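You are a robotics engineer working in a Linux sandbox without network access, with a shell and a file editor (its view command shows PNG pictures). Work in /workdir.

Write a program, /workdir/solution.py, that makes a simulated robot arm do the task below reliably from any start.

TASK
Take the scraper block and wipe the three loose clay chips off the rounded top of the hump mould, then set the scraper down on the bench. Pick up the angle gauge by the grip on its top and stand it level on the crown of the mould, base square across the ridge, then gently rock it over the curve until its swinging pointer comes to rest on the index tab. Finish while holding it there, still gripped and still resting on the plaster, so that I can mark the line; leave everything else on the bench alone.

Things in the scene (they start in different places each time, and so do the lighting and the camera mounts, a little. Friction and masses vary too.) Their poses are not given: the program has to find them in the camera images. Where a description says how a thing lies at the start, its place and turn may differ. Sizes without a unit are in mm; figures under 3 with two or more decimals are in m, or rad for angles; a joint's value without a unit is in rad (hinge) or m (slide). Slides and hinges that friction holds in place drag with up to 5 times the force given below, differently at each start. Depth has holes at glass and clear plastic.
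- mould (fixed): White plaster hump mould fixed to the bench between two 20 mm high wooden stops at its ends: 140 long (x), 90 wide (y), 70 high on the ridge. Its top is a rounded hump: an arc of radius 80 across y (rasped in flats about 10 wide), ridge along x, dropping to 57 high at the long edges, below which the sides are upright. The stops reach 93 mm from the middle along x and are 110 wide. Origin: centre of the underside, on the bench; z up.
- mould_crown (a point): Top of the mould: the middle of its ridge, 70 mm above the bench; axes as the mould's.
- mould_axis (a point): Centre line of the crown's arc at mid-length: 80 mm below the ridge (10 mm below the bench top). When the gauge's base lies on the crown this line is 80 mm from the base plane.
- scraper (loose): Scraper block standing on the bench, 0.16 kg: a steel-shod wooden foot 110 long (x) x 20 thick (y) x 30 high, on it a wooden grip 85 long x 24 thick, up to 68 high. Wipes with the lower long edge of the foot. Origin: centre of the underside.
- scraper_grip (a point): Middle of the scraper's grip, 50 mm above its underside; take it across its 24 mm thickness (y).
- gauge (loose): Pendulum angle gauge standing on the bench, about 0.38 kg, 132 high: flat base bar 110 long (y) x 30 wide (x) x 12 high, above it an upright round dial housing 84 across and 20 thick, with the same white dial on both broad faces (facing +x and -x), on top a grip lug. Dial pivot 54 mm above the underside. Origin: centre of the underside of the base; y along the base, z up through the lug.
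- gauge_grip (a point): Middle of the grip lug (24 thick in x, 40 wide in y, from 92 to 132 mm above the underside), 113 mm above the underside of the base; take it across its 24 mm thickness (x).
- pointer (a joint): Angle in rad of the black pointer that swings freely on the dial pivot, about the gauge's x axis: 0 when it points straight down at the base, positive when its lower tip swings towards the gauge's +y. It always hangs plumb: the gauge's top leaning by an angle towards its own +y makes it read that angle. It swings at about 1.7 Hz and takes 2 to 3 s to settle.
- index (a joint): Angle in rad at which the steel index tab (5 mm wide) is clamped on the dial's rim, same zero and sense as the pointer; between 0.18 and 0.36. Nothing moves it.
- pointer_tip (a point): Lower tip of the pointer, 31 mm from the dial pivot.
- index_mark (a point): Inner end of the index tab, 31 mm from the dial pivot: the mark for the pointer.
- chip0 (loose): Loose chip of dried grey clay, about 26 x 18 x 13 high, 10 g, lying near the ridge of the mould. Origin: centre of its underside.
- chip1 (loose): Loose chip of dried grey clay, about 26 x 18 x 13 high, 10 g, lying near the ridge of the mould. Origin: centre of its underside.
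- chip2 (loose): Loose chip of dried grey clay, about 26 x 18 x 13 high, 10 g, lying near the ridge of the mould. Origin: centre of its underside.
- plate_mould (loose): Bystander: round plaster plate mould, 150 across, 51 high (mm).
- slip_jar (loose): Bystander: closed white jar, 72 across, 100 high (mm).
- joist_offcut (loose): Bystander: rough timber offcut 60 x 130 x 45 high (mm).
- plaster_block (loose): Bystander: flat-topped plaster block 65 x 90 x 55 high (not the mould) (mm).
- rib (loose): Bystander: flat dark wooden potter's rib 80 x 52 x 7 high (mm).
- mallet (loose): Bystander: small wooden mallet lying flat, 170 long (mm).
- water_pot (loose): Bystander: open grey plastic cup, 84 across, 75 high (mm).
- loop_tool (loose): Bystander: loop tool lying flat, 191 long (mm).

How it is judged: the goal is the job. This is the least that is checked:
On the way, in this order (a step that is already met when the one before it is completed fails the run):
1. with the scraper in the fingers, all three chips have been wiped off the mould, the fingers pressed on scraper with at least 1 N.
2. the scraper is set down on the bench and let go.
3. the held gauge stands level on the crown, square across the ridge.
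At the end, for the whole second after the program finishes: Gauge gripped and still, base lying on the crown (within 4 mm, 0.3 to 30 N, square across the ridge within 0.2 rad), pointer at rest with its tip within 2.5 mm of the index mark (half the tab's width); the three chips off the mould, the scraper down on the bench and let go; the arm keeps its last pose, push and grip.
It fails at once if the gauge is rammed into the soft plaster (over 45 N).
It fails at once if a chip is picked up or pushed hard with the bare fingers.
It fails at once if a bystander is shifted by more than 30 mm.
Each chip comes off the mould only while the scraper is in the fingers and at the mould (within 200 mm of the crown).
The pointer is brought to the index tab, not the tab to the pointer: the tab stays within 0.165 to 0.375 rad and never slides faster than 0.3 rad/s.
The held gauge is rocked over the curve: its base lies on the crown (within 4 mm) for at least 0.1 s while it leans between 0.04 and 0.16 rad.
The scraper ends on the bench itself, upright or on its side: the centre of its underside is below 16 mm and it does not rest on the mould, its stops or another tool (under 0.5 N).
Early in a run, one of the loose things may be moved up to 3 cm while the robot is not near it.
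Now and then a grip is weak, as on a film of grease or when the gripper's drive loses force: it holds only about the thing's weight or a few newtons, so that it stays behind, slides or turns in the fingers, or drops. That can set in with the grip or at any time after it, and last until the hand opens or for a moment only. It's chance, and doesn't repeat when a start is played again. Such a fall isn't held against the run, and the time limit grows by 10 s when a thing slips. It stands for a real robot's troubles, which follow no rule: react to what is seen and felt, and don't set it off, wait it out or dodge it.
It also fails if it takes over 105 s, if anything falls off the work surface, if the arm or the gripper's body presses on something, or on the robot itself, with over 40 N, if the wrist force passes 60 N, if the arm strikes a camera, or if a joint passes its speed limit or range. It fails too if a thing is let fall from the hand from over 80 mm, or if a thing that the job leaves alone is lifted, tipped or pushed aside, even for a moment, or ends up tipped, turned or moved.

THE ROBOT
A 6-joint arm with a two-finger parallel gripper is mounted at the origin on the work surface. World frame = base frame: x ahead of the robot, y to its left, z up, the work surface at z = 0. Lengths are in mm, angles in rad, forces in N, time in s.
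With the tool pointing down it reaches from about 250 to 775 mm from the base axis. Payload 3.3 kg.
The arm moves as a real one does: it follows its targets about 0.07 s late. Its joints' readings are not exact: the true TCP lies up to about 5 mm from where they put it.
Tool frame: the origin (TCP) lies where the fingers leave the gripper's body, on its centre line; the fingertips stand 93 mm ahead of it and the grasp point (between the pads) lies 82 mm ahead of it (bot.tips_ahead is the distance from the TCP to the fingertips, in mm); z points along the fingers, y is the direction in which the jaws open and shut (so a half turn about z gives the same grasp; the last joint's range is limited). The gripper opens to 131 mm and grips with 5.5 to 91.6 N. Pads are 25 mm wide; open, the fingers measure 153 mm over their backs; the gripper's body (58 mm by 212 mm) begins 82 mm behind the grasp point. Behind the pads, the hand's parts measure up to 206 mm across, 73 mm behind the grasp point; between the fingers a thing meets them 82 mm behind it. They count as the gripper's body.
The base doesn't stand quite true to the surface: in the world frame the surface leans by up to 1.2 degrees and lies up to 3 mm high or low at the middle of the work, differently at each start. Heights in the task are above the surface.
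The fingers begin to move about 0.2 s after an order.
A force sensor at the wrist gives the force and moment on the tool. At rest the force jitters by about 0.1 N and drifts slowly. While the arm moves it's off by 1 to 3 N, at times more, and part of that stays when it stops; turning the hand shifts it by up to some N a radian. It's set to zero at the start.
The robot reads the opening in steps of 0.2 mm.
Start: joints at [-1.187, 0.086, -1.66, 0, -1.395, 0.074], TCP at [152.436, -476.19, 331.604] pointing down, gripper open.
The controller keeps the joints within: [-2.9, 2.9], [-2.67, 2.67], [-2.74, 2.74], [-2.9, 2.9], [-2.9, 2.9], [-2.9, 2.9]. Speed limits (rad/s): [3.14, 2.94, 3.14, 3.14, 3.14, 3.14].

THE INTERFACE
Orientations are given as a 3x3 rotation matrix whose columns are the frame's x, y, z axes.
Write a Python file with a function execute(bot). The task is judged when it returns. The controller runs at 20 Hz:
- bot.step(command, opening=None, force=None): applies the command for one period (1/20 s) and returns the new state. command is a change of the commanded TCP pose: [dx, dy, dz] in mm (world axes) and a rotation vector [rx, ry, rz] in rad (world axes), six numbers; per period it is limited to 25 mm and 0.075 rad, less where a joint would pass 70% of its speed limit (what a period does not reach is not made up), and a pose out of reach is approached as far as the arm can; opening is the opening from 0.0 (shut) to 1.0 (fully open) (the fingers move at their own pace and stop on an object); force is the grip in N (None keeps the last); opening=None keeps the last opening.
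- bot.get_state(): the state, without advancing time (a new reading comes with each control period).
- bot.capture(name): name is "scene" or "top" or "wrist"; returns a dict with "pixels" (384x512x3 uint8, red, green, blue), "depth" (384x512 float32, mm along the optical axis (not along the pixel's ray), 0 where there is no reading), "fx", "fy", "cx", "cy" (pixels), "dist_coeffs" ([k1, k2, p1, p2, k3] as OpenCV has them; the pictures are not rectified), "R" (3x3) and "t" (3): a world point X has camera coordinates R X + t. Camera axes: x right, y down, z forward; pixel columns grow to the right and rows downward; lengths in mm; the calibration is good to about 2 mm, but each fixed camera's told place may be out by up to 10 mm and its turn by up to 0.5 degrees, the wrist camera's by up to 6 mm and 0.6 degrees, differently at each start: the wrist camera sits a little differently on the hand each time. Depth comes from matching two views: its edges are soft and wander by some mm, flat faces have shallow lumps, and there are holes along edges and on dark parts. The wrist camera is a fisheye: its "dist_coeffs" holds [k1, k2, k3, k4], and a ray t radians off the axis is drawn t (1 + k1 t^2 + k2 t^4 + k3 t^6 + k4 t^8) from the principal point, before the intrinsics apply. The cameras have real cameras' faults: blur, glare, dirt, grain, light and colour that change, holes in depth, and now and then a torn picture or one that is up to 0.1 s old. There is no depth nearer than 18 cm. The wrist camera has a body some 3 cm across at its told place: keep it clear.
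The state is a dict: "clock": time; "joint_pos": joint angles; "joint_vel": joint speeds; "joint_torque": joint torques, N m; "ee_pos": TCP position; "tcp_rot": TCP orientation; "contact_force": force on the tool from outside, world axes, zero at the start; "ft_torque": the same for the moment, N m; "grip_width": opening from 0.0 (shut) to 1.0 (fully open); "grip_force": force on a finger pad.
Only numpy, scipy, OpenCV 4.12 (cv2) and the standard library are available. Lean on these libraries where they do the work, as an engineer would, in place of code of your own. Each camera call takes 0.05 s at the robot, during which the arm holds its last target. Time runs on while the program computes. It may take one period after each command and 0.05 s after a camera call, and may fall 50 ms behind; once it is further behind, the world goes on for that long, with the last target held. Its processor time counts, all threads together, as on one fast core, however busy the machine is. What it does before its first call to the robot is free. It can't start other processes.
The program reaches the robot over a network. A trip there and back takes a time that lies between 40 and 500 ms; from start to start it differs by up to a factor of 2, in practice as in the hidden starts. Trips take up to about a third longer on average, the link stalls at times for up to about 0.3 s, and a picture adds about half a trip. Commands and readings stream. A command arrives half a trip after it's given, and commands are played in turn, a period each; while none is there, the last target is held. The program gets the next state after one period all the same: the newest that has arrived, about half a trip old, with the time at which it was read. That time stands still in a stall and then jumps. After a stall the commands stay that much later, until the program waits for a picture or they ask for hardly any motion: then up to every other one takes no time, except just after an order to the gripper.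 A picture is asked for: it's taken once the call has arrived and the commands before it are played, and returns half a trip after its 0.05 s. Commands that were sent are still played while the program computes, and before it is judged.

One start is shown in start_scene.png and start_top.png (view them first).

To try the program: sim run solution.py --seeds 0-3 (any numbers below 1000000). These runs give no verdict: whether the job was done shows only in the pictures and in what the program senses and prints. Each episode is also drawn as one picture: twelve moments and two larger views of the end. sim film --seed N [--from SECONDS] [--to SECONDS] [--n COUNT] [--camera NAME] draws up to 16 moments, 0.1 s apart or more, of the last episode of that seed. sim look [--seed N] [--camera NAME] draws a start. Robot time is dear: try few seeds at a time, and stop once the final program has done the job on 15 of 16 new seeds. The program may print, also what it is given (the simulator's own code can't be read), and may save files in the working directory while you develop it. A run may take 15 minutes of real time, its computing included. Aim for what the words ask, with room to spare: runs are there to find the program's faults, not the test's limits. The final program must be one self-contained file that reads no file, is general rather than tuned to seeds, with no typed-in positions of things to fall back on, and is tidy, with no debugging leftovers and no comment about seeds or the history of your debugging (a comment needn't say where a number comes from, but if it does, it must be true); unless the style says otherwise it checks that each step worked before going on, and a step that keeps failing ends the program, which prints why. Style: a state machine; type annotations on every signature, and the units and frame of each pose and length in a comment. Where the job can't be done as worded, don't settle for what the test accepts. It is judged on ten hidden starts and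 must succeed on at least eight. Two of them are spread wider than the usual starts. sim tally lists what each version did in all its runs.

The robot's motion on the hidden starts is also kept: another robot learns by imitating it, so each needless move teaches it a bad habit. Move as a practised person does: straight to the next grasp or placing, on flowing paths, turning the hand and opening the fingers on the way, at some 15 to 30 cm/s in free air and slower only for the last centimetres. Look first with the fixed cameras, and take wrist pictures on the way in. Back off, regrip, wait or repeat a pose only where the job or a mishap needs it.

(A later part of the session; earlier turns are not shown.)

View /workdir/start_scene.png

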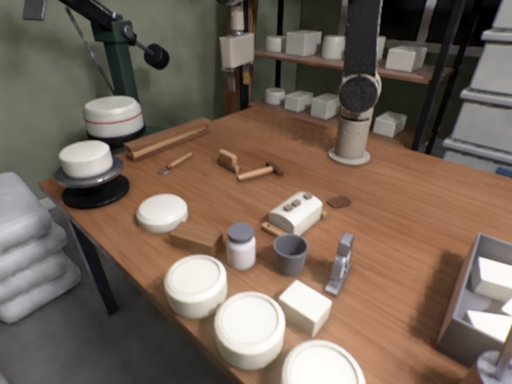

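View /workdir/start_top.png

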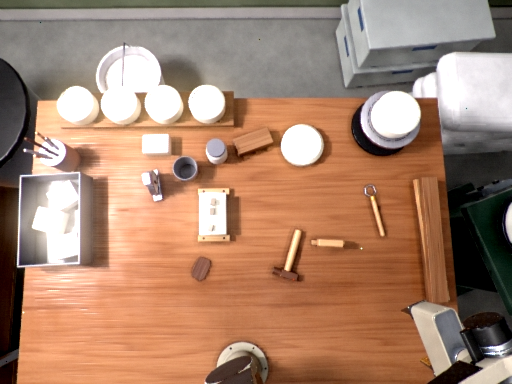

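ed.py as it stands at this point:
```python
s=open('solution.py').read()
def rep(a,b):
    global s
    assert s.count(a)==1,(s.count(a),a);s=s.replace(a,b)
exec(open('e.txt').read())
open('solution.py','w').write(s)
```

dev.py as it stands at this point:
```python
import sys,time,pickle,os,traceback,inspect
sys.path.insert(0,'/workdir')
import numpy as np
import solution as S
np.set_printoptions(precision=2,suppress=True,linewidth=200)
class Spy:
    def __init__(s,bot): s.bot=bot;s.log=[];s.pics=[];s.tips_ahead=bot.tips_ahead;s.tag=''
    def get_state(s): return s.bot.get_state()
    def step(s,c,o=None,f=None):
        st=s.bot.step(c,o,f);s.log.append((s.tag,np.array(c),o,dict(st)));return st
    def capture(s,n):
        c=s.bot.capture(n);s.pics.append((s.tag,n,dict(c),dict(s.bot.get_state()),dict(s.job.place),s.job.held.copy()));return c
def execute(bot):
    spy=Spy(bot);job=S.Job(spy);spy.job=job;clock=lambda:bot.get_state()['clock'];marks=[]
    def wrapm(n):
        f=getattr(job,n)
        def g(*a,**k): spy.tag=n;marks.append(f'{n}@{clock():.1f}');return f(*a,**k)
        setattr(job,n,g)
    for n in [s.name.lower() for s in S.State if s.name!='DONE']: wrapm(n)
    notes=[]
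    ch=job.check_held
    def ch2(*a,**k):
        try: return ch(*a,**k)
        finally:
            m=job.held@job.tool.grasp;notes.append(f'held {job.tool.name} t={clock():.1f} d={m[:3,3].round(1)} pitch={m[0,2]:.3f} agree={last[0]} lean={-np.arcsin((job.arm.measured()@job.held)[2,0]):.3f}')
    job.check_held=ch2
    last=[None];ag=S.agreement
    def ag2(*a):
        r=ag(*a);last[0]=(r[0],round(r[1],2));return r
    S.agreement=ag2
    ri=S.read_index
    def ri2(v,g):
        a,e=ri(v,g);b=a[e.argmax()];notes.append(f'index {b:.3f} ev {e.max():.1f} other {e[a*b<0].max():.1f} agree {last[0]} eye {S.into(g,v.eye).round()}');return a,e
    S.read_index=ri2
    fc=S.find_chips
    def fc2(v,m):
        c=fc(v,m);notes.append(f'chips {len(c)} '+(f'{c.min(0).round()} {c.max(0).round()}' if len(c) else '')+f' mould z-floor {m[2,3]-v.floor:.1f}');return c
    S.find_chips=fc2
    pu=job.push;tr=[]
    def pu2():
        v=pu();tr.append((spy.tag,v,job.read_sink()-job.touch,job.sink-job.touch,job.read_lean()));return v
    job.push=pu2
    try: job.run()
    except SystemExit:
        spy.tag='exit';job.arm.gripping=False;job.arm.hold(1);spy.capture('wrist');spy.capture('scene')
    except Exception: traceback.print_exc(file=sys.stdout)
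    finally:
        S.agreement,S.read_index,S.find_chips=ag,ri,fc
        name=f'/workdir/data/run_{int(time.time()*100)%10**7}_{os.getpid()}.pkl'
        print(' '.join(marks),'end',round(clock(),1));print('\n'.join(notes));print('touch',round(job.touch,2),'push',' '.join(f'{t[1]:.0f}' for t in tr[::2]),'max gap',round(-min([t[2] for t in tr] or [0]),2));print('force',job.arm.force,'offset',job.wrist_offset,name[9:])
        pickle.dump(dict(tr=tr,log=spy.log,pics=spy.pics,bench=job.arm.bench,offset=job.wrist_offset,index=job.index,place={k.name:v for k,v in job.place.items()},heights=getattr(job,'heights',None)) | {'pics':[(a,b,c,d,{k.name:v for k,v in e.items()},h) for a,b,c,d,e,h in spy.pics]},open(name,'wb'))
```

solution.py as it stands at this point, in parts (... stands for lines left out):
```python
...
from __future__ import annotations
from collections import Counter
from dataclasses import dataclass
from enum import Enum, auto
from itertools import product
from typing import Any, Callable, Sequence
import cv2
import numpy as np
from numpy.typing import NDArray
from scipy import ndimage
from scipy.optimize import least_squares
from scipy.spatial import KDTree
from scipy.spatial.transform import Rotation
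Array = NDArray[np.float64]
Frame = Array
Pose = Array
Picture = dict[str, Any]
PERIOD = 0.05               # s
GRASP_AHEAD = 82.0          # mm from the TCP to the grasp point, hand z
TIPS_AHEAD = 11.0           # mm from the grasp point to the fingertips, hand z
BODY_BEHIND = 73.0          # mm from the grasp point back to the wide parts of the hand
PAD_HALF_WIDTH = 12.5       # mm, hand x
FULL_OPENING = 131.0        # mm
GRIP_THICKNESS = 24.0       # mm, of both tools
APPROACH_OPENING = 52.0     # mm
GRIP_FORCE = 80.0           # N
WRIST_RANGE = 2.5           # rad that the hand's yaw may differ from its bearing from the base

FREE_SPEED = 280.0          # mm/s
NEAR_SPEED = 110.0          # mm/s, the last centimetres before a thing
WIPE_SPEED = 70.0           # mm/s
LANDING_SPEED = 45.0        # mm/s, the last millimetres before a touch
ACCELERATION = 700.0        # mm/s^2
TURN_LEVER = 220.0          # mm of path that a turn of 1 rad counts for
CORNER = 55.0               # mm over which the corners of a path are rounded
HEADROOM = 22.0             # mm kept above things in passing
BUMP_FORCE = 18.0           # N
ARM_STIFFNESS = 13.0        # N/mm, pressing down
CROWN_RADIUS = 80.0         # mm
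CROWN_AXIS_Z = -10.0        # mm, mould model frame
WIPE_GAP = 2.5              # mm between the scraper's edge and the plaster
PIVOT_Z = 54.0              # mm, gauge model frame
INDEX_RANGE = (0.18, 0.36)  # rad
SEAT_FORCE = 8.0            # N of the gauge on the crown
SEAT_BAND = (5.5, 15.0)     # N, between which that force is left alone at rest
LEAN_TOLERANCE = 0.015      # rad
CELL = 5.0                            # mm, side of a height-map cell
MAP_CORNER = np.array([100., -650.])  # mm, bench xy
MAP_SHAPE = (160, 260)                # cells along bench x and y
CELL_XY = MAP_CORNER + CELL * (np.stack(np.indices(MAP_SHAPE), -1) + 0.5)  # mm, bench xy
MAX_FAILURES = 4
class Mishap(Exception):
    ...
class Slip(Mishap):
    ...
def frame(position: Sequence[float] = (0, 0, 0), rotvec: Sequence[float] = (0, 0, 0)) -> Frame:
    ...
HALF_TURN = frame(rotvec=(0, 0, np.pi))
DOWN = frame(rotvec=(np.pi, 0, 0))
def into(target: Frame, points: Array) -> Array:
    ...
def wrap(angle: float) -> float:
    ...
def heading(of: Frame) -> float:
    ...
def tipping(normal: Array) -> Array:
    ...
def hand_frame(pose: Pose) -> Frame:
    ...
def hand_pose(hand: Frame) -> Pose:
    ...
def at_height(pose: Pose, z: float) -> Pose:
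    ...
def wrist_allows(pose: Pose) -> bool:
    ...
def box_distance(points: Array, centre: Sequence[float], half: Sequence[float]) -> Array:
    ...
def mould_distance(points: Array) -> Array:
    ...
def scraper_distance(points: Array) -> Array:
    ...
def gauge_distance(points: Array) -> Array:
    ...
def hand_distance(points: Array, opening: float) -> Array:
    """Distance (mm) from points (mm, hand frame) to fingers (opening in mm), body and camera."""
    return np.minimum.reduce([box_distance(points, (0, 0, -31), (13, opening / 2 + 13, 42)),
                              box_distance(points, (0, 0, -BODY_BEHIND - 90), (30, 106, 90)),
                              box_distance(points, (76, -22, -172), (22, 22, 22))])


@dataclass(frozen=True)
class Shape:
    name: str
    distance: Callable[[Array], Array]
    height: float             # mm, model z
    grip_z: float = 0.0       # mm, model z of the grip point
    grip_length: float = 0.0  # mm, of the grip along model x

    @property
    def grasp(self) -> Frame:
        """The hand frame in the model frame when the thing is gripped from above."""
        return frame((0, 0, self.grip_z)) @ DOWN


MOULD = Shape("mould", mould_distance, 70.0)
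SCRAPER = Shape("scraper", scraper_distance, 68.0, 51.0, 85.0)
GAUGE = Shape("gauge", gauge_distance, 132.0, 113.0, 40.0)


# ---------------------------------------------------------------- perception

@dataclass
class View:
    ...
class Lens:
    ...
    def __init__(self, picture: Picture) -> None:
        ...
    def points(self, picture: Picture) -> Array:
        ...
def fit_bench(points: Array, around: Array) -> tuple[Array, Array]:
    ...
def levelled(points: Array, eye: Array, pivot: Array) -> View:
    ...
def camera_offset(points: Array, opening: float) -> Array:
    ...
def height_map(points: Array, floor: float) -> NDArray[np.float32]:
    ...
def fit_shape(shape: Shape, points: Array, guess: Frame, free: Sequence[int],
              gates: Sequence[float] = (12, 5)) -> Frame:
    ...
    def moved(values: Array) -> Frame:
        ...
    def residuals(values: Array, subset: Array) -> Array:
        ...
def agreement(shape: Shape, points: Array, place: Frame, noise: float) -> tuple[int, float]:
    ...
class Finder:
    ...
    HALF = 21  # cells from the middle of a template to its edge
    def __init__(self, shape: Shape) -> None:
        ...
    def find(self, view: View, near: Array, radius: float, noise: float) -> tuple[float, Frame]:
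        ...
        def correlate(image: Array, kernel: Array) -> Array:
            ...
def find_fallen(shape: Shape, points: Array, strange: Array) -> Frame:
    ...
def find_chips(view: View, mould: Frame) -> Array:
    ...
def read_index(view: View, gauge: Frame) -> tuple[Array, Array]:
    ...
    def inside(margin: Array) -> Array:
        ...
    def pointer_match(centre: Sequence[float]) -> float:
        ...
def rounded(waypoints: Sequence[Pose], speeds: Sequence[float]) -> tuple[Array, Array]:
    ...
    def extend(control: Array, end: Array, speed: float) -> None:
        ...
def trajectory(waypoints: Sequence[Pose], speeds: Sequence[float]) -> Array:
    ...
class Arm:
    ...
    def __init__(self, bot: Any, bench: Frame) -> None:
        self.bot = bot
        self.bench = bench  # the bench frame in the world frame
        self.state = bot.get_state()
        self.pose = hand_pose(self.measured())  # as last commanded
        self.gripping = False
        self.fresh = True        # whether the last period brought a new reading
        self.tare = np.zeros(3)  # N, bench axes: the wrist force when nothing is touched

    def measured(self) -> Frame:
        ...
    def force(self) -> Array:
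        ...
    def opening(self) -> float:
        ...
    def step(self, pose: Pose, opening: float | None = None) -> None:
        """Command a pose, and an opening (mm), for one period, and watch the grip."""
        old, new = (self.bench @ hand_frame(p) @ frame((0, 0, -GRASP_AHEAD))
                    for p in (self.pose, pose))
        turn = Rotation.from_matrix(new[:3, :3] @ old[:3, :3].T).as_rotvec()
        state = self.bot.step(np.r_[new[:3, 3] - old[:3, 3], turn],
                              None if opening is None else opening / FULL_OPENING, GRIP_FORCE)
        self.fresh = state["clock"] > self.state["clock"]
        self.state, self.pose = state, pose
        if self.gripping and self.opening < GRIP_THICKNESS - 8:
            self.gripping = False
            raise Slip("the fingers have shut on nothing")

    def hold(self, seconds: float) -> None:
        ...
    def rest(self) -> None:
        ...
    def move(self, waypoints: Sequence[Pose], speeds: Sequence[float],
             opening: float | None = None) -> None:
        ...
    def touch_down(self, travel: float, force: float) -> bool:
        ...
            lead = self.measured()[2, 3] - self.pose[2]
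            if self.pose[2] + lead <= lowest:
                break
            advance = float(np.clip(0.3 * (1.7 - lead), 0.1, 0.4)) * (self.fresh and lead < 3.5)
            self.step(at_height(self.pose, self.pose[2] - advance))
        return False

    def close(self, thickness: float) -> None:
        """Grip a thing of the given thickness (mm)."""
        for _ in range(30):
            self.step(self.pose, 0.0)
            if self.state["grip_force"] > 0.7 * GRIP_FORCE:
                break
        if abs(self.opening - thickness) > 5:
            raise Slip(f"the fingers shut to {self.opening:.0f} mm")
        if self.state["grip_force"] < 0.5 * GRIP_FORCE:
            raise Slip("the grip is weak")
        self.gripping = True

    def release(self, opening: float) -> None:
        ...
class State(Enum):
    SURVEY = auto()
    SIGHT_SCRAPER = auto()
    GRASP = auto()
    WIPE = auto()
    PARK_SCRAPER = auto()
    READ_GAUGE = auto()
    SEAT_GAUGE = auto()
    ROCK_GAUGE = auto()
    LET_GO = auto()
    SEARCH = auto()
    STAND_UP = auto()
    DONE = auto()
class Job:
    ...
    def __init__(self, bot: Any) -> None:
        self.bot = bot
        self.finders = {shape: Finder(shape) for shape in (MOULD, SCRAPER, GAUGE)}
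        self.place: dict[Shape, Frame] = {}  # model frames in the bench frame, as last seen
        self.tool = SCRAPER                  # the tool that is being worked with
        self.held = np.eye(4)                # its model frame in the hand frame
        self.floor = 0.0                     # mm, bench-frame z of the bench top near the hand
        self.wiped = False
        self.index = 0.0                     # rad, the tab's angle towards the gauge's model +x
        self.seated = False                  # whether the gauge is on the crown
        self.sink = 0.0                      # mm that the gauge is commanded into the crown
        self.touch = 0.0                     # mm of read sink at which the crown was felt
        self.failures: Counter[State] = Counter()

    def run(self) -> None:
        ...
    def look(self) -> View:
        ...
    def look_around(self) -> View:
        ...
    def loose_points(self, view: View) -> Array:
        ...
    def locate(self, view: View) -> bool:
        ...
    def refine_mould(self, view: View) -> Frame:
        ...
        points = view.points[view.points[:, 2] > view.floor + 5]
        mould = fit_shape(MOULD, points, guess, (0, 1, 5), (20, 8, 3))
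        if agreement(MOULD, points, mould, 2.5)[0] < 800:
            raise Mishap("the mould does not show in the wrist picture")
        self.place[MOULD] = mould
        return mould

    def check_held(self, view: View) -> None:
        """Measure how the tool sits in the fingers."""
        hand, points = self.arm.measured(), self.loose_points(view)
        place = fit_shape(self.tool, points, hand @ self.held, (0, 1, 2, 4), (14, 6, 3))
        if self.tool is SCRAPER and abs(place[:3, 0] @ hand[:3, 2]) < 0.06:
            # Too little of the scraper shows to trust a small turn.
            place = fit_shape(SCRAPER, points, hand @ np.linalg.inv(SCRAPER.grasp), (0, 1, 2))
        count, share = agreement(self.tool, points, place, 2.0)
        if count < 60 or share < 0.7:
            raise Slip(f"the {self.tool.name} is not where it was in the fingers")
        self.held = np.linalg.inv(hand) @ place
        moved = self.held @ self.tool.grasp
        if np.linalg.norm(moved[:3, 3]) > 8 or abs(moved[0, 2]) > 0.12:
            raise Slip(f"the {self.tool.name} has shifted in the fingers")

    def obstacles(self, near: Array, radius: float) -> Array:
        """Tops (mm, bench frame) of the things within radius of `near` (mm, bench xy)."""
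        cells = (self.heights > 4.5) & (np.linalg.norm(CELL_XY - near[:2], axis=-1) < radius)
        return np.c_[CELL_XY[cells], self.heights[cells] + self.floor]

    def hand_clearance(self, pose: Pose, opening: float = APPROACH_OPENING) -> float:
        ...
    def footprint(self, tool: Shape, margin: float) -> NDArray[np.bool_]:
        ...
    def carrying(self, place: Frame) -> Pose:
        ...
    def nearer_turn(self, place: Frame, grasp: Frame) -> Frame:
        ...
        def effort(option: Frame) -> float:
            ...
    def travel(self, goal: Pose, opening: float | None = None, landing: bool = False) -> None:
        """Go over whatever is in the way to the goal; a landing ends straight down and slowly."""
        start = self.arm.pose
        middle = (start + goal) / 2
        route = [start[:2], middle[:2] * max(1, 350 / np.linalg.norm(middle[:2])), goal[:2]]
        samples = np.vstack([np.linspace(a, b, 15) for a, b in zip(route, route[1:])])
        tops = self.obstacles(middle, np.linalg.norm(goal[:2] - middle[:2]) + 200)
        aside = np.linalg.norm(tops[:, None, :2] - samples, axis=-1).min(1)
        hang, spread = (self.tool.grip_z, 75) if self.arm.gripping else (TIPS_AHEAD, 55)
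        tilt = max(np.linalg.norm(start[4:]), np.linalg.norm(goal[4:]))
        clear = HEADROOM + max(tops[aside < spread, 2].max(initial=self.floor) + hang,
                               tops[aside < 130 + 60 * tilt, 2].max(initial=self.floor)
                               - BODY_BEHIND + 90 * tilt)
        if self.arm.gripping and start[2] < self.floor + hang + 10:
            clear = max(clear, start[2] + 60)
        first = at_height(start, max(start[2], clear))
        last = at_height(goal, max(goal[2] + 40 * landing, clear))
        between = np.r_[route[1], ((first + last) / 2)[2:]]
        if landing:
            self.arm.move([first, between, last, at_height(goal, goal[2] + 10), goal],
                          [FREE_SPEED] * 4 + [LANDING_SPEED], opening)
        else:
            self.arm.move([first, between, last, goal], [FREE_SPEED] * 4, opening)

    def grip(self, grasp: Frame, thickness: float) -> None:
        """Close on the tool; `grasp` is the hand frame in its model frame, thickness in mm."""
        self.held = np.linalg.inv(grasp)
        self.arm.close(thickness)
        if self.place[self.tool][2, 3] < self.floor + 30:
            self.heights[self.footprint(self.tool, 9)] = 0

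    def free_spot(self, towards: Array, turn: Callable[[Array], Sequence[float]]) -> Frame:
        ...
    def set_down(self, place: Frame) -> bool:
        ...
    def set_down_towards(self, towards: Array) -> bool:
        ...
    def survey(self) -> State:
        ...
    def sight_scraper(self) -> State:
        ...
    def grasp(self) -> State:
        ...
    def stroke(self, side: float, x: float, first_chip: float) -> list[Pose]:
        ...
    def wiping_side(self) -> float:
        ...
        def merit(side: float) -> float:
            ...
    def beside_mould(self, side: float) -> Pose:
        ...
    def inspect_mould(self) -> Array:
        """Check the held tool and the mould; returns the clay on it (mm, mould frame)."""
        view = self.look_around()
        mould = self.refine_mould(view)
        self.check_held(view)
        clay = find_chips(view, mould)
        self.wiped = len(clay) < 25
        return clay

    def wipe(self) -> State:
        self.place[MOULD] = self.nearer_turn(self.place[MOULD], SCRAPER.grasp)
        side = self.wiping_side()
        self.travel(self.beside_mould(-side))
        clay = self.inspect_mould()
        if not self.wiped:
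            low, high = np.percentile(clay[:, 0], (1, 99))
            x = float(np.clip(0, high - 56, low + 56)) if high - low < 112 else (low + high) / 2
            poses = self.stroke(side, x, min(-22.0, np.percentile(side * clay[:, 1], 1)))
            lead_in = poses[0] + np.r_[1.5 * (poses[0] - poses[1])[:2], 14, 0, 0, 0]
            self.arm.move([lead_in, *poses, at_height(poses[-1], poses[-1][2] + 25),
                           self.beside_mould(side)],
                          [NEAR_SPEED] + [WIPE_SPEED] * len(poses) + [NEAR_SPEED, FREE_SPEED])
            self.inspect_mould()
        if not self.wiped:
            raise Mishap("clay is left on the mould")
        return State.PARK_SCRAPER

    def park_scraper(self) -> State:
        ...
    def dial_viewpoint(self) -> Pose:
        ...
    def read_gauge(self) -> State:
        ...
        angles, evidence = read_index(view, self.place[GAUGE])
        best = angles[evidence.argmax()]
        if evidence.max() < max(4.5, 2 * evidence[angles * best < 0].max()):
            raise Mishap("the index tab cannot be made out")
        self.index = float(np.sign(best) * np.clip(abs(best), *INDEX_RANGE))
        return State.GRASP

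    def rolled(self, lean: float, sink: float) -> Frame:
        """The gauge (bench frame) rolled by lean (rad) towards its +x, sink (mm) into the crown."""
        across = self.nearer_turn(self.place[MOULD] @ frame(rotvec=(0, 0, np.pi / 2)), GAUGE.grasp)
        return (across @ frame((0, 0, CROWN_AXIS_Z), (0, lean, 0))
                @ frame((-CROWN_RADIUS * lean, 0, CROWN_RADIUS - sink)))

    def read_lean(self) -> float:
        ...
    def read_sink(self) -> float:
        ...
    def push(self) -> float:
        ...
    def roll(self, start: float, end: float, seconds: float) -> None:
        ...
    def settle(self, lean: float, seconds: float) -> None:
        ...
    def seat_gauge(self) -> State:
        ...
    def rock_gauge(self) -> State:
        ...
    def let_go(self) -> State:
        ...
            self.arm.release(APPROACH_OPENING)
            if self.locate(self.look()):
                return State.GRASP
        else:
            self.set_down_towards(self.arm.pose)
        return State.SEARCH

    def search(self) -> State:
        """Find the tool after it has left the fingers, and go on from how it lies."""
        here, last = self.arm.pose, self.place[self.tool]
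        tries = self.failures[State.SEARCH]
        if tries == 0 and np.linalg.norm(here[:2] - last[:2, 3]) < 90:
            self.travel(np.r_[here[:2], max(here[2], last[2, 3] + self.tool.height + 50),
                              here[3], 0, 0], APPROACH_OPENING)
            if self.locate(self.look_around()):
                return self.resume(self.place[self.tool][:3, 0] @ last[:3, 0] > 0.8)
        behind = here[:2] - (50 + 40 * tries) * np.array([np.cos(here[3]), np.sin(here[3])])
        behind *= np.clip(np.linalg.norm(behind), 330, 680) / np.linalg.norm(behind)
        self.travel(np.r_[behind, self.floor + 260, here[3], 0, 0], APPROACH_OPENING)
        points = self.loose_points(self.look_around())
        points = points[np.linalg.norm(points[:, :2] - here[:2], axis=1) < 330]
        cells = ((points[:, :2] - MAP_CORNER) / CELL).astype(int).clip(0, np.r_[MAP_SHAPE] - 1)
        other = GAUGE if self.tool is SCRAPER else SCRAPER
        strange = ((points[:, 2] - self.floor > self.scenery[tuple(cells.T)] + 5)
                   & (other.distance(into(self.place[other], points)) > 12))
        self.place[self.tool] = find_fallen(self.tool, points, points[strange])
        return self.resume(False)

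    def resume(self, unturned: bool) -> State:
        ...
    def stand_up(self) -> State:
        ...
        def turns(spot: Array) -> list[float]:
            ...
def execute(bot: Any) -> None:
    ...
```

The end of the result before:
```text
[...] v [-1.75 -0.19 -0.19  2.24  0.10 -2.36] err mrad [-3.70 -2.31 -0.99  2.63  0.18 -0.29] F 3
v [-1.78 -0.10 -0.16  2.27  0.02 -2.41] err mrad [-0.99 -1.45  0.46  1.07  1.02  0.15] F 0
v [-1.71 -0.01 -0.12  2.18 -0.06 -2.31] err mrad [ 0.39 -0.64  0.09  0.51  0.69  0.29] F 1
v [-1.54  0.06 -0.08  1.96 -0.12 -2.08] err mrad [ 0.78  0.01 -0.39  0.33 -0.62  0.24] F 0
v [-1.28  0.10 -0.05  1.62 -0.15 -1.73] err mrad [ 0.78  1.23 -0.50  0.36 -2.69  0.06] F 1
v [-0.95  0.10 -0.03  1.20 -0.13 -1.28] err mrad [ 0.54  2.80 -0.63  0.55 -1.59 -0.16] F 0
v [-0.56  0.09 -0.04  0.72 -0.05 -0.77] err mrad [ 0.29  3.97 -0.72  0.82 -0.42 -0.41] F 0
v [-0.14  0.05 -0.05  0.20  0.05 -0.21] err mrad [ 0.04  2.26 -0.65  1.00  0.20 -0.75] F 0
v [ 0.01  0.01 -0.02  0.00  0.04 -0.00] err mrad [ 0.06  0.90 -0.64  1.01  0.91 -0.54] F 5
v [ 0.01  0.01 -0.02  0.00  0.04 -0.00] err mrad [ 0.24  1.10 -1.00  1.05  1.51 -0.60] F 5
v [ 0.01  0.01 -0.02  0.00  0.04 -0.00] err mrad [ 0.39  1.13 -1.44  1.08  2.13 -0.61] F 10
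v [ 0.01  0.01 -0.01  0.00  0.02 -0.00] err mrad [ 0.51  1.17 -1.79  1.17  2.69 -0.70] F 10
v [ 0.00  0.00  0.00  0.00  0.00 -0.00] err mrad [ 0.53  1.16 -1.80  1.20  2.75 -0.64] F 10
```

```bash
cd /workdir; cat > e.txt <<'E'
def between(a,b,new):
    global s
    i=s.index(a);j=s.index(b,i);s=s[:i]+new+s[j:]
rep("GRIP_FORCE = 80.0           # N\n","")
rep("    grip_length: float = 0.0  # mm, of the grip along model x\n","    grip_length: float = 0.0  # mm, of the grip along model x\n    grip_force: float = 0.0   # N\n")
rep("68.0, 51.0, 85.0)","68.0, 51.0, 85.0, 22.0)");rep("132.0, 113.0, 40.0)","132.0, 113.0, 40.0, 80.0)")
rep("        self.fresh = True ","        self.grip_force = 20.0   # N, as ordered\n        self.fresh = True ")
rep("opening / FULL_OPENING, GRIP_FORCE)","opening / FULL_OPENING, self.grip_force)")
rep('''    def close(self, thickness: float) -> None:
        """Grip a thing of the given thickness (mm)."""
''','''    def close(self, thickness: float, force: float) -> None:
        """Grip a thing of the given thickness (mm) with a force (N)."""
        self.grip_force = force
''')
rep("> 0.7 * GRIP_FORCE","> 0.7 * force");rep("< 0.5 * GRIP_FORCE","< 0.5 * force")
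rep("self.arm.close(thickness)","self.arm.close(thickness, self.tool.grip_force)")
between("    def check_held(","    def obstacles(",'''    def measure_held(self, view: View) -> None:
        """Measure how the tool sits in the fingers."""
        hand, points = self.arm.measured(), self.loose_points(view)
        grip = frame((0, 0, self.tool.grip_z))
        for turn, gates in ((0, (14, 6, 3)), *product((0, -0.4, 0.4), [(35, 10, 3)])):
            guess = hand @ self.held @ grip @ frame(rotvec=(0, turn, 0)) @ np.linalg.inv(grip)
            place = fit_shape(self.tool, points, guess, (0, 1, 2, 4), gates)
            if self.tool is SCRAPER and abs(place[:3, 0] @ hand[:3, 2]) < 0.06:
                # Too little of the scraper shows to trust a small turn.
                place = fit_shape(SCRAPER, points, hand @ np.linalg.inv(SCRAPER.grasp), (0, 1, 2),
                                  gates)
            count, share = agreement(self.tool, points, place, 2.0)
            if count > (100 if self.tool is SCRAPER else 400) and share > 0.8:
                self.held = np.linalg.inv(hand) @ place
                return
        raise Slip(f"the {self.tool.name} does not show in the fingers")

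    def check_shift(self, distance: float, angle: float) -> None:
        """The held tool must be within a distance (mm) and an angle (rad) of its proper grasp."""
        moved = self.held @ self.tool.grasp
        if np.linalg.norm(moved[:3, 3]) > distance or abs(moved[0, 2]) > angle:
            raise Slip(f"the {self.tool.name} has shifted in the fingers")

''')
rep("        self.check_held(view)\n        clay","        self.measure_held(view)\n        clay")
rep('''        if not self.wiped:
            low, high''','''        if not self.wiped:
            self.check_shift(8, 0.1)
            low, high''')
rep('''        self.sink = 0.0                      # mm that the gauge is commanded into the crown
''','''        self.lean = 0.0                      # rad, commanded lean of the gauge towards its +x
        self.sink = 0.0                      # mm that it is commanded into the crown
        self.slide = 0.0                     # mm, model x: its offset from rolling off the middle
''')
between("    def rolled(","    def search(",'''    def rolled(self, lean: float, sink: float) -> Pose:
        """Hand pose with the gauge rolled over the arc by lean (rad) and sink (mm) into it."""
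        across = self.nearer_turn(self.place[MOULD] @ frame(rotvec=(0, 0, np.pi / 2)), GAUGE.grasp)
        return self.carrying(across @ frame((0, 0, CROWN_AXIS_Z), (0, lean, 0))
                             @ frame((self.slide - CROWN_RADIUS * lean, 0, CROWN_RADIUS - sink)))

    def seating(self, hand: Frame) -> tuple[float, float, float]:
        """Lean (rad), sink (mm) and slide (mm) of the held gauge for a hand frame (bench frame)."""
        gauge = hand @ self.held
        lean = float(-np.arcsin(gauge[2, 0]))
        axis = into(gauge, (self.place[MOULD] @ frame((0, 0, CROWN_AXIS_Z)))[:3, 3])
        return lean, CROWN_RADIUS + axis[2], CROWN_RADIUS * lean - axis[0]

    def take_up_seating(self) -> None:
        """With the gauge touching the crown, carry on from just where it is."""
        self.lean, self.sink, self.slide = self.seating(hand_frame(self.arm.pose))
        self.touch = self.seating(self.arm.measured())[1]

    def contact(self) -> tuple[float, float]:
        """Force (N) between gauge and crown, and how far (mm) the hand is in past the touch."""
        hand = self.arm.measured()
        depth = self.seating(hand)[1] - self.touch
        if depth > 3.0:
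            raise Slip("the gauge gives way in the fingers")
        return float(-self.arm.force @ hand[:3, 2]), depth

    def roll(self, by: float, force: float) -> None:
        """Roll the gauge on by an angle (rad), keeping a light force (N) on the plaster."""
        # Joint friction takes up much of the command's lead at rest, and lets go once they turn.
        self.sink = min(self.sink, self.touch + self.contact()[1] + 0.3)
        start = self.lean
        for t in np.linspace(0, 1, round((0.6 + 6 * abs(by)) / PERIOD))[1:]:
            push, depth = self.contact()
            shortfall = (force - push) / ARM_STIFFNESS + (max(0.0, -depth) if push < 2 else 0)  # mm
            self.sink += float(np.clip(0.14 * shortfall, -0.25, 0.2)) * self.arm.fresh
            self.lean = start + by * (1 - np.cos(np.pi * t)) / 2
            self.arm.step(self.rolled(self.lean, self.sink))

    def settle(self, seconds: float) -> None:
        """Adjust the push on the crown until it has stayed in its band for that long."""
        steady = 0.0
        for _ in range(120):
            push = self.contact()[0]
            if steady == 0 and not SEAT_BAND[0] < push < SEAT_BAND[1]:
                self.sink += (0.1 if push < SEAT_FORCE else -0.15) * self.arm.fresh
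            elif SEAT_BAND[0] - 1 < push < SEAT_BAND[1] + 3:
                steady += PERIOD * self.arm.fresh
            else:
                steady = 0.0
            if steady >= seconds:
                return
            self.arm.step(self.rolled(self.lean, self.sink))
        raise Slip("the gauge does not rest steadily on the crown")

    def seat_gauge(self) -> State:
        """Stand the gauge level on the crown, square across the ridge."""
        self.slide = 0.0
        self.travel(self.rolled(0, -28))
        self.inspect_mould()
        if not self.wiped:
            raise Slip("there is still clay on the mould")
        self.check_shift(28, 0.5)
        self.arm.move([self.rolled(0, -10), self.rolled(0, -1.5)], [NEAR_SPEED, LANDING_SPEED])
        self.seated = True
        if not self.arm.touch_down(6, 3.0):
            raise Slip("the crown was not felt")
        self.take_up_seating()
        self.check_shift(8, 0.12)
        self.settle(0.5)
        return State.ROCK_GAUGE

    def rock_gauge(self) -> State:
        """Rock until the plumb pointer is on the tab, as judged from the lean seen by camera."""
        for _ in range(4):
            self.roll(self.index - self.seating(self.arm.measured())[0], SEAT_FORCE)
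            self.settle(0.4)
            self.measure_held(self.look())
            self.take_up_seating()
            self.check_shift(12, 0.25)
            if abs(self.slide) > 15:
                raise Slip("the gauge has slid off the middle of the crown")
            if abs(self.index - self.seating(self.arm.measured())[0]) < LEAN_TOLERANCE:
                self.settle(0.4)
                return State.DONE
        raise Slip("the gauge does not keep its lean")

    # ---- after a mishap

    def level_on_crown(self) -> bool:
        """Roll the gauge back level; True if it would then stand on the crown by itself."""
        for last_look in (False, True):
            self.measure_held(self.look())
            self.take_up_seating()
            if abs(self.lean) < 0.04 or last_look:
                break
            self.roll(-self.lean, 3.0)
        return abs(self.lean) < 0.04 and abs(self.slide) < 3.5 and self.touch > -2.5

    def let_go(self) -> State:
        """Get the tool out of the fingers without harm, so that it can be taken afresh."""
        seated, self.seated = self.seated, False
        if not self.arm.gripping:
            self.arm.release(max(APPROACH_OPENING, self.arm.opening + 10))
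        elif seated and self.level_on_crown():
            self.place[GAUGE] = self.arm.measured() @ self.held
            self.arm.release(APPROACH_OPENING)
            if self.locate(self.look()):
                return State.GRASP
        else:
            self.set_down_towards(self.arm.pose)
        return State.SEARCH

''')
rep("if self.arm.gripping and start[2] < self.floor + hang + 10:","if self.arm.gripping and start[2] < self.floor + hang + 10:")
E
python3 ed.py; python3 - <<'E'
s=open('/workdir/dev.py').read()
s=s.replace("job.check_held","job.measure_held").replace("pu=job.push","pu=job.contact").replace("job.push=pu2","job.contact=pu2").replace("tr.append((spy.tag,v,job.read_sink()-job.touch,job.sink-job.touch,job.read_lean()))","tr.append((spy.tag,v[0],v[1]))")
s=s.replace("lean={-np.arcsin((job.arm.measured()@job.held)[2,0]):.3f}'","seat={np.round(job.seating(job.arm.measured()),3).tolist() if job.tool is S.GAUGE else 0} gf={job.arm.state[\"grip_force\"]:.0f}'")
s=s.replace("notes.append(f'chips {len(c)} '+(f'{c.min(0).round()} {c.max(0).round()}' if len(c) else '')+f' mould z-floor {m[2,3]-v.floor:.1f}')","notes.append(f'chips {len(c)} {c.min(0).round()} {c.max(0).round()}') if len(c) else 0")
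s=s.replace("    try: job.run()","    if globals().get('HOOK'): HOOK(job,spy)\n    try: job.run()")
open('/workdir/dev.py','w').write(s)
E
sim run dev.py --seeds 6,10-16 | grep -v -e drawn
```

```text
seed 6: ran (31.16 s, 0.62 s of it while the program computed)
  peaks (forces smoothed over 0.04 s; joint_speed as a share of its limit): {'wrist_N': 19.01, 'joint_speed': 0.43}
  printed:
    Done: the gauge is held on the crown, leaning 0.28 rad.
    survey@0.0 sight_scraper@0.7 grasp@6.6 wipe@8.0 park_scraper@15.0 read_gauge@18.1 grasp@19.9 seat_gauge@21.8 rock_gauge@26.0 end 29.7
    held scraper t=11.1 d=[ 1.   0.3 -1.1] pitch=-0.000 agree=(282, 0.99) seat=0 gf=22
    chips 724 [-49. -17.  76.] [50. 20. 84.]
    held scraper t=15.0 d=[1.4 0.4 1.5] pitch=-0.000 agree=(285, 1.0) seat=0 gf=22
    index 0.275 ev 9.2 other -0.7 agree (3118, 0.97) eye [ 36. 212. 287.]
    held gauge t=24.8 d=[-0.  -0.5 -1.1] pitch=-0.000 agree=(929, 0.98) seat=[0.0, -30.057, 0.377] gf=80
    held gauge t=29.3 d=[-0.1 -0.6 -0.3] pitch=-0.000 agree=(958, 0.99) seat=[0.275, 0.104, -0.04] gf=80
    touch 0.1 push 14 13 13 13 13 13 13 13 13 13 17 20 13 12 12 11 10 10 9 9 5 0 -0 0 -0 -0 0 0 0 0 0 0 8 7 12 12 12 12 12 12 12 max gap 1.69
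    force [ 0.74 -1.45 12.5 ] offset [-0.64  1.55 -4.46] data/run_2733600_20415.pkl
seed 10: ran (32.32 s, 0.63 s of it while the program computed)
  peaks (forces smoothed over 0.04 s; joint_speed as a share of its limit): {'wrist_N': 20.53, 'joint_speed': 0.42}
  printed:
    WIPE: the fingers have shut on nothing
    Done: the gauge is held on the crown, leaning 0.24 rad.
    survey@0.0 sight_scraper@0.6 grasp@5.7 wipe@7.0 let_go@7.5 search@8.1 grasp@8.9 wipe@10.2 park_scraper@16.8 read_gauge@20.0 grasp@21.6 seat_gauge@23.5 rock_gauge@27.6 end 30.9
    held scraper t=12.9 d=[ 0.8  0.7 -0.3] pitch=0.000 agree=(310, 0.99) seat=0 gf=22
    chips 688 [-53. -17.  76.] [59. 19. 84.]
    held scraper t=16.8 d=[ 1.1  1.  -0.7] pitch=0.000 agree=(309, 1.0) seat=0 gf=22
    index -0.240 ev 5.9 other 1.9 agree (2975, 0.97) eye [ 41. 209. 296.]
    held gauge t=26.1 d=[ 0.3 -0.1 -1. ] pitch=0.001 agree=(947, 0.97) seat=[-0.003, -30.331, 0.68] gf=80
    held gauge t=30.5 d=[ 0.2 -0.3 -0.7] pitch=0.004 agree=(951, 0.97) seat=[-0.242, 0.329, 0.177] gf=80
    touch 0.33 push 7 8 12 12 12 12 12 12 12 12 15 24 24 24 18 11 1 -0 -0 -0 -1 -1 -0 1 2 3 5 6 8 8 8 10 12 12 12 12 max gap 1.39
    force [-2.4  -2.49 11.95] offset [-3.11 -4.26  1.56] data/run_2734200_20414.pkl
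seed 11: ran (30.83 s, 0.58 s of it while the program computed)
  peaks (forces smoothed over 0.04 s; joint_speed as a share of its limit): {'wrist_N': 15.56, 'joint_speed': 0.39}
  printed:
    Done: the gauge is held on the crown, leaning 0.30 rad.
    survey@0.0 sight_scraper@0.6 grasp@6.0 wipe@7.4 park_scraper@14.0 read_gauge@16.8 grasp@18.6 seat_gauge@20.5 rock_gauge@26.0 end 29.4
    held scraper t=10.0 d=[ 2.2  0.4 -1. ] pitch=-0.000 agree=(307, 0.99) seat=0 gf=22
    chips 677 [-60. -13.  76.] [57. 20. 84.]
    held scraper t=14.0 d=[ 2.8  0.1 -1.5] pitch=-0.000 agree=(319, 1.0) seat=0 gf=22
    index -0.295 ev 10.1 other 2.3 agree (3580, 0.97) eye [ 27. 201. 271.]
    held gauge t=24.1 d=[ 0.2 -0.  -0.2] pitch=0.009 agree=(957, 0.96) seat=[-0.01, -27.266, 2.377] gf=80
    held gauge t=29.0 d=[-0.1 -0.  -0.4] pitch=0.008 agree=(952, 0.97) seat=[-0.289, -0.754, -0.202] gf=80
    touch -0.75 push 4 11 11 11 11 11 11 11 11 11 21 18 17 15 14 14 13 13 12 12 12 12 12 12 12 12 12 12 12 12 11 11 11 11 11 11 11 11 11 max gap 0.48
    force [ 0.74  1.79 10.59] offset [-4.22  1.81  0.59] data/run_2733365_20416.pkl
seed 12: ran (32.96 s, 0.59 s of it while the program computed)
  peaks (forces smoothed over 0.04 s; joint_speed as a share of its limit): {'wrist_N': 11.76, 'joint_speed': 0.43}
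  printed:
    Done: the gauge is held on the crown, leaning 0.36 rad.
    survey@0.0 sight_scraper@0.6 grasp@6.5 wipe@7.9 park_scraper@15.3 read_gauge@18.2 grasp@20.6 seat_gauge@22.6 rock_gauge@27.7 end 31.6
    held scraper t=11.4 d=[ 0.7  1.3 -0.2] pitch=-0.000 agree=(287, 0.98) seat=0 gf=22
    chips 738 [-56. -12.  77.] [51. 16. 84.]
    held scraper t=15.3 d=[ 0.5  0.9 -0.4] pitch=0.000 agree=(282, 0.99) seat=0 gf=22
    index -0.360 ev 13.2 other 0.9 agree (3673, 0.97) eye [ 28. 208. 262.]
    held gauge t=26.0 d=[ 0.7 -0.4 -0.4] pitch=0.001 agree=(910, 0.98) seat=[-0.001, -28.643, 2.09] gf=80
    held gauge t=31.2 d=[ 0.8 -0.1 -0.5] pitch=-0.002 agree=(894, 0.98) seat=[-0.357, 0.576, -0.069] gf=80
    touch 0.58 push 4 5 10 12 12 12 12 12 12 12 12 17 16 15 14 13 12 11 10 9 6 4 2 0 0 -0 -0 -0 -0 -0 1 2 3 5 7 8 9 10 10 12 12 12 12 12 max gap 0.55
    force [-2.37 -3.22 11.33] offset [ 1.97 -0.82 -4.59] data/run_2733474_20418.pkl
seed 13: ran (30.23 s, 0.56 s of it while the program computed)
  peaks (forces smoothed over 0.04 s; joint_speed as a share of its limit): {'wrist_N': 39.73, 'joint_speed': 0.45}
  printed:
    Done: the gauge is held on the crown, leaning 0.34 rad.
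    survey@0.0 sight_scraper@0.7 grasp@4.1 wipe@5.5 park_scraper@12.1 read_gauge@15.4 grasp@17.4 seat_gauge@19.2 rock_gauge@25.0 end 28.8
    held scraper t=8.3 d=[ 0.5  1.2 -0.6] pitch=-0.000 agree=(302, 0.99) seat=0 gf=22
    chips 759 [-60.  -9.  77.] [50. 21. 85.]
    held scraper t=12.1 d=[ 0.5  1.1 -0.9] pitch=-0.000 agree=(299, 0.99) seat=0 gf=22
    index 0.335 ev 7.9 other 1.2 agree (3085, 0.98) eye [  42. -141.  310.]
    held gauge t=21.9 d=[ 1.3  0.  -0.9] pitch=0.002 agree=(932, 0.99) seat=[-0.003, -29.179, 2.506] gf=80
    held gauge t=28.4 d=[ 1.4 -0.4  2.8] pitch=-0.003 agree=(938, 0.98) seat=[0.339, -0.657, -0.35] gf=80
    touch -0.66 push 44 44 44 44 41 40 40 40 36 36 33 33 28 28 25 25 21 21 18 17 14 12 11 11 11 11 11 11 11 10 1 1 1 1 1 1 1 0 1 1 1 4 6 9 10 10 11 11 11 11 11 10 10 10 10 10 10 10 10 11 11 max gap 4.24
    force [-0.39  2.1  10.81] offset [ 0.11  2.89 -3.45] data/run_2735974_21848.pkl
seed 14: ran (27.87 s, 0.62 s of it while the program computed)
  peaks (forces smoothed over 0.04 s; joint_speed as a share of its limit): {'wrist_N': 12.04, 'joint_speed': 0.43}
  printed:
    Done: the gauge is held on the crown, leaning 0.18 rad.
    survey@0.0 sight_scraper@0.7 grasp@4.3 wipe@5.8 park_scraper@12.1 read_gauge@14.8 grasp@17.2 seat_gauge@19.2 rock_gauge@23.6 end 26.4
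    held scraper t=8.2 d=[ 1.1  0.7 -0.5] pitch=0.000 agree=(309, 0.99) seat=0 gf=22
    chips 735 [-52. -11.  77.] [57. 12. 84.]
    held scraper t=12.1 d=[ 2.1  1.2 -1.1] pitch=-0.000 agree=(314, 0.99) seat=0 gf=22
    index 0.170 ev 13.2 other 1.1 agree (3610, 0.98) eye [  31. -146.  285.]
    held gauge t=21.6 d=[ 0.6  0.2 -0.4] pitch=-0.001 agree=(942, 0.98) seat=[0.001, -27.698, 1.263] gf=80
    held gauge t=26.0 d=[ 0.5  0.2 -0.5] pitch=-0.003 agree=(948, 0.98) seat=[0.176, 0.21, 0.094] gf=80
    touch 0.21 push 4 7 10 11 11 11 11 11 11 11 11 13 13 13 12 12 12 11 10 10 10 10 10 10 10 9 9 9 9 9 9 9 max gap 0.01
    force [-1.28 -1.05  9.41] offset [-2.1   0.95 -1.47] data/run_2736014_21957.pkl
seed 15: ran (29.48 s, 0.56 s of it while the program computed)
  peaks (forces smoothed over 0.04 s; joint_speed as a share of its limit): {'wrist_N': 13.74, 'joint_speed': 0.39}
  printed:
    Done: the gauge is held on the crown, leaning 0.32 rad.
    survey@0.0 sight_scraper@0.6 grasp@5.7 wipe@7.1 park_scraper@13.7 read_gauge@16.6 grasp@18.8 seat_gauge@20.7 rock_gauge@24.5 end 28.1
    held scraper t=9.8 d=[ 1.   1.2 -0.6] pitch=0.000 agree=(284, 1.0) seat=0 gf=22
    chips 672 [-53. -10.  78.] [56. 20. 84.]
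    held scraper t=13.7 d=[ 0.6  1.  -0.6] pitch=0.000 agree=(288, 0.99) seat=0 gf=22
    index -0.320 ev 11.0 other 0.7 agree (3801, 0.98) eye [  31. -160.  282.]
    held gauge t=23.0 d=[ 0.4  0.6 -1.5] pitch=-0.002 agree=(925, 0.97) seat=[-0.001, -28.822, 1.766] gf=80
    held gauge t=27.7 d=[ 0.4  0.2 -1.6] pitch=-0.004 agree=(943, 0.97) seat=[-0.315, -1.086, -1.389] gf=80
    touch -1.09 push 3 6 11 11 11 11 11 11 11 9 2 14 13 12 12 11 11 10 8 8 9 9 9 9 9 9 9 9 9 9 9 9 9 9 9 9 9 9 9 9 max gap 0.21
    force [1.41 0.92 8.75] offset [ 0.31 -5.79 -3.51] data/run_2736153_21960.pkl
seed 16: ran (29.69 s, 0.55 s of it while the program computed)
  peaks (forces smoothed over 0.04 s; joint_speed as a share of its limit): {'wrist_N': 13.76, 'joint_speed': 0.47}
  printed:
    Done: the gauge is held on the crown, leaning 0.25 rad.
    survey@0.0 sight_scraper@0.7 grasp@3.7 wipe@5.1 park_scraper@12.9 read_gauge@16.0 grasp@18.3 seat_gauge@20.3 rock_gauge@24.2 end 28.2
    held scraper t=9.0 d=[ 0.   1.1 -1.1] pitch=0.000 agree=(302, 0.99) seat=0 gf=22
    chips 700 [-53. -21.  76.] [53. 15. 84.]
    held scraper t=12.9 d=[ 0.  1. -1.] pitch=-0.000 agree=(306, 1.0) seat=0 gf=22
    index 0.245 ev 12.8 other 1.5 agree (3829, 0.98) eye [  37. -167.  277.]
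    held gauge t=22.6 d=[-0.1  0.3 -0.9] pitch=-0.002 agree=(962, 0.97) seat=[0.002, -30.274, -0.138] gf=80
    held gauge t=27.9 d=[ 0.   0.3 -0.9] pitch=0.001 agree=(973, 0.96) seat=[0.242, -0.001, 0.779] gf=80
    touch -0.0 push 6 7 12 12 12 12 12 12 12 12 14 12 13 12 10 10 9 9 7 3 2 1 -0 0 0 -0 0 -0 -0 -0 -0 1 2 4 7 9 11 11 11 11 11 11 11 max gap 0.46
    force [-1.05 -1.04 10.61] offset [-3.32 -1.09 -4.  ] data/run_2736752_22419.pkl
8 run
```

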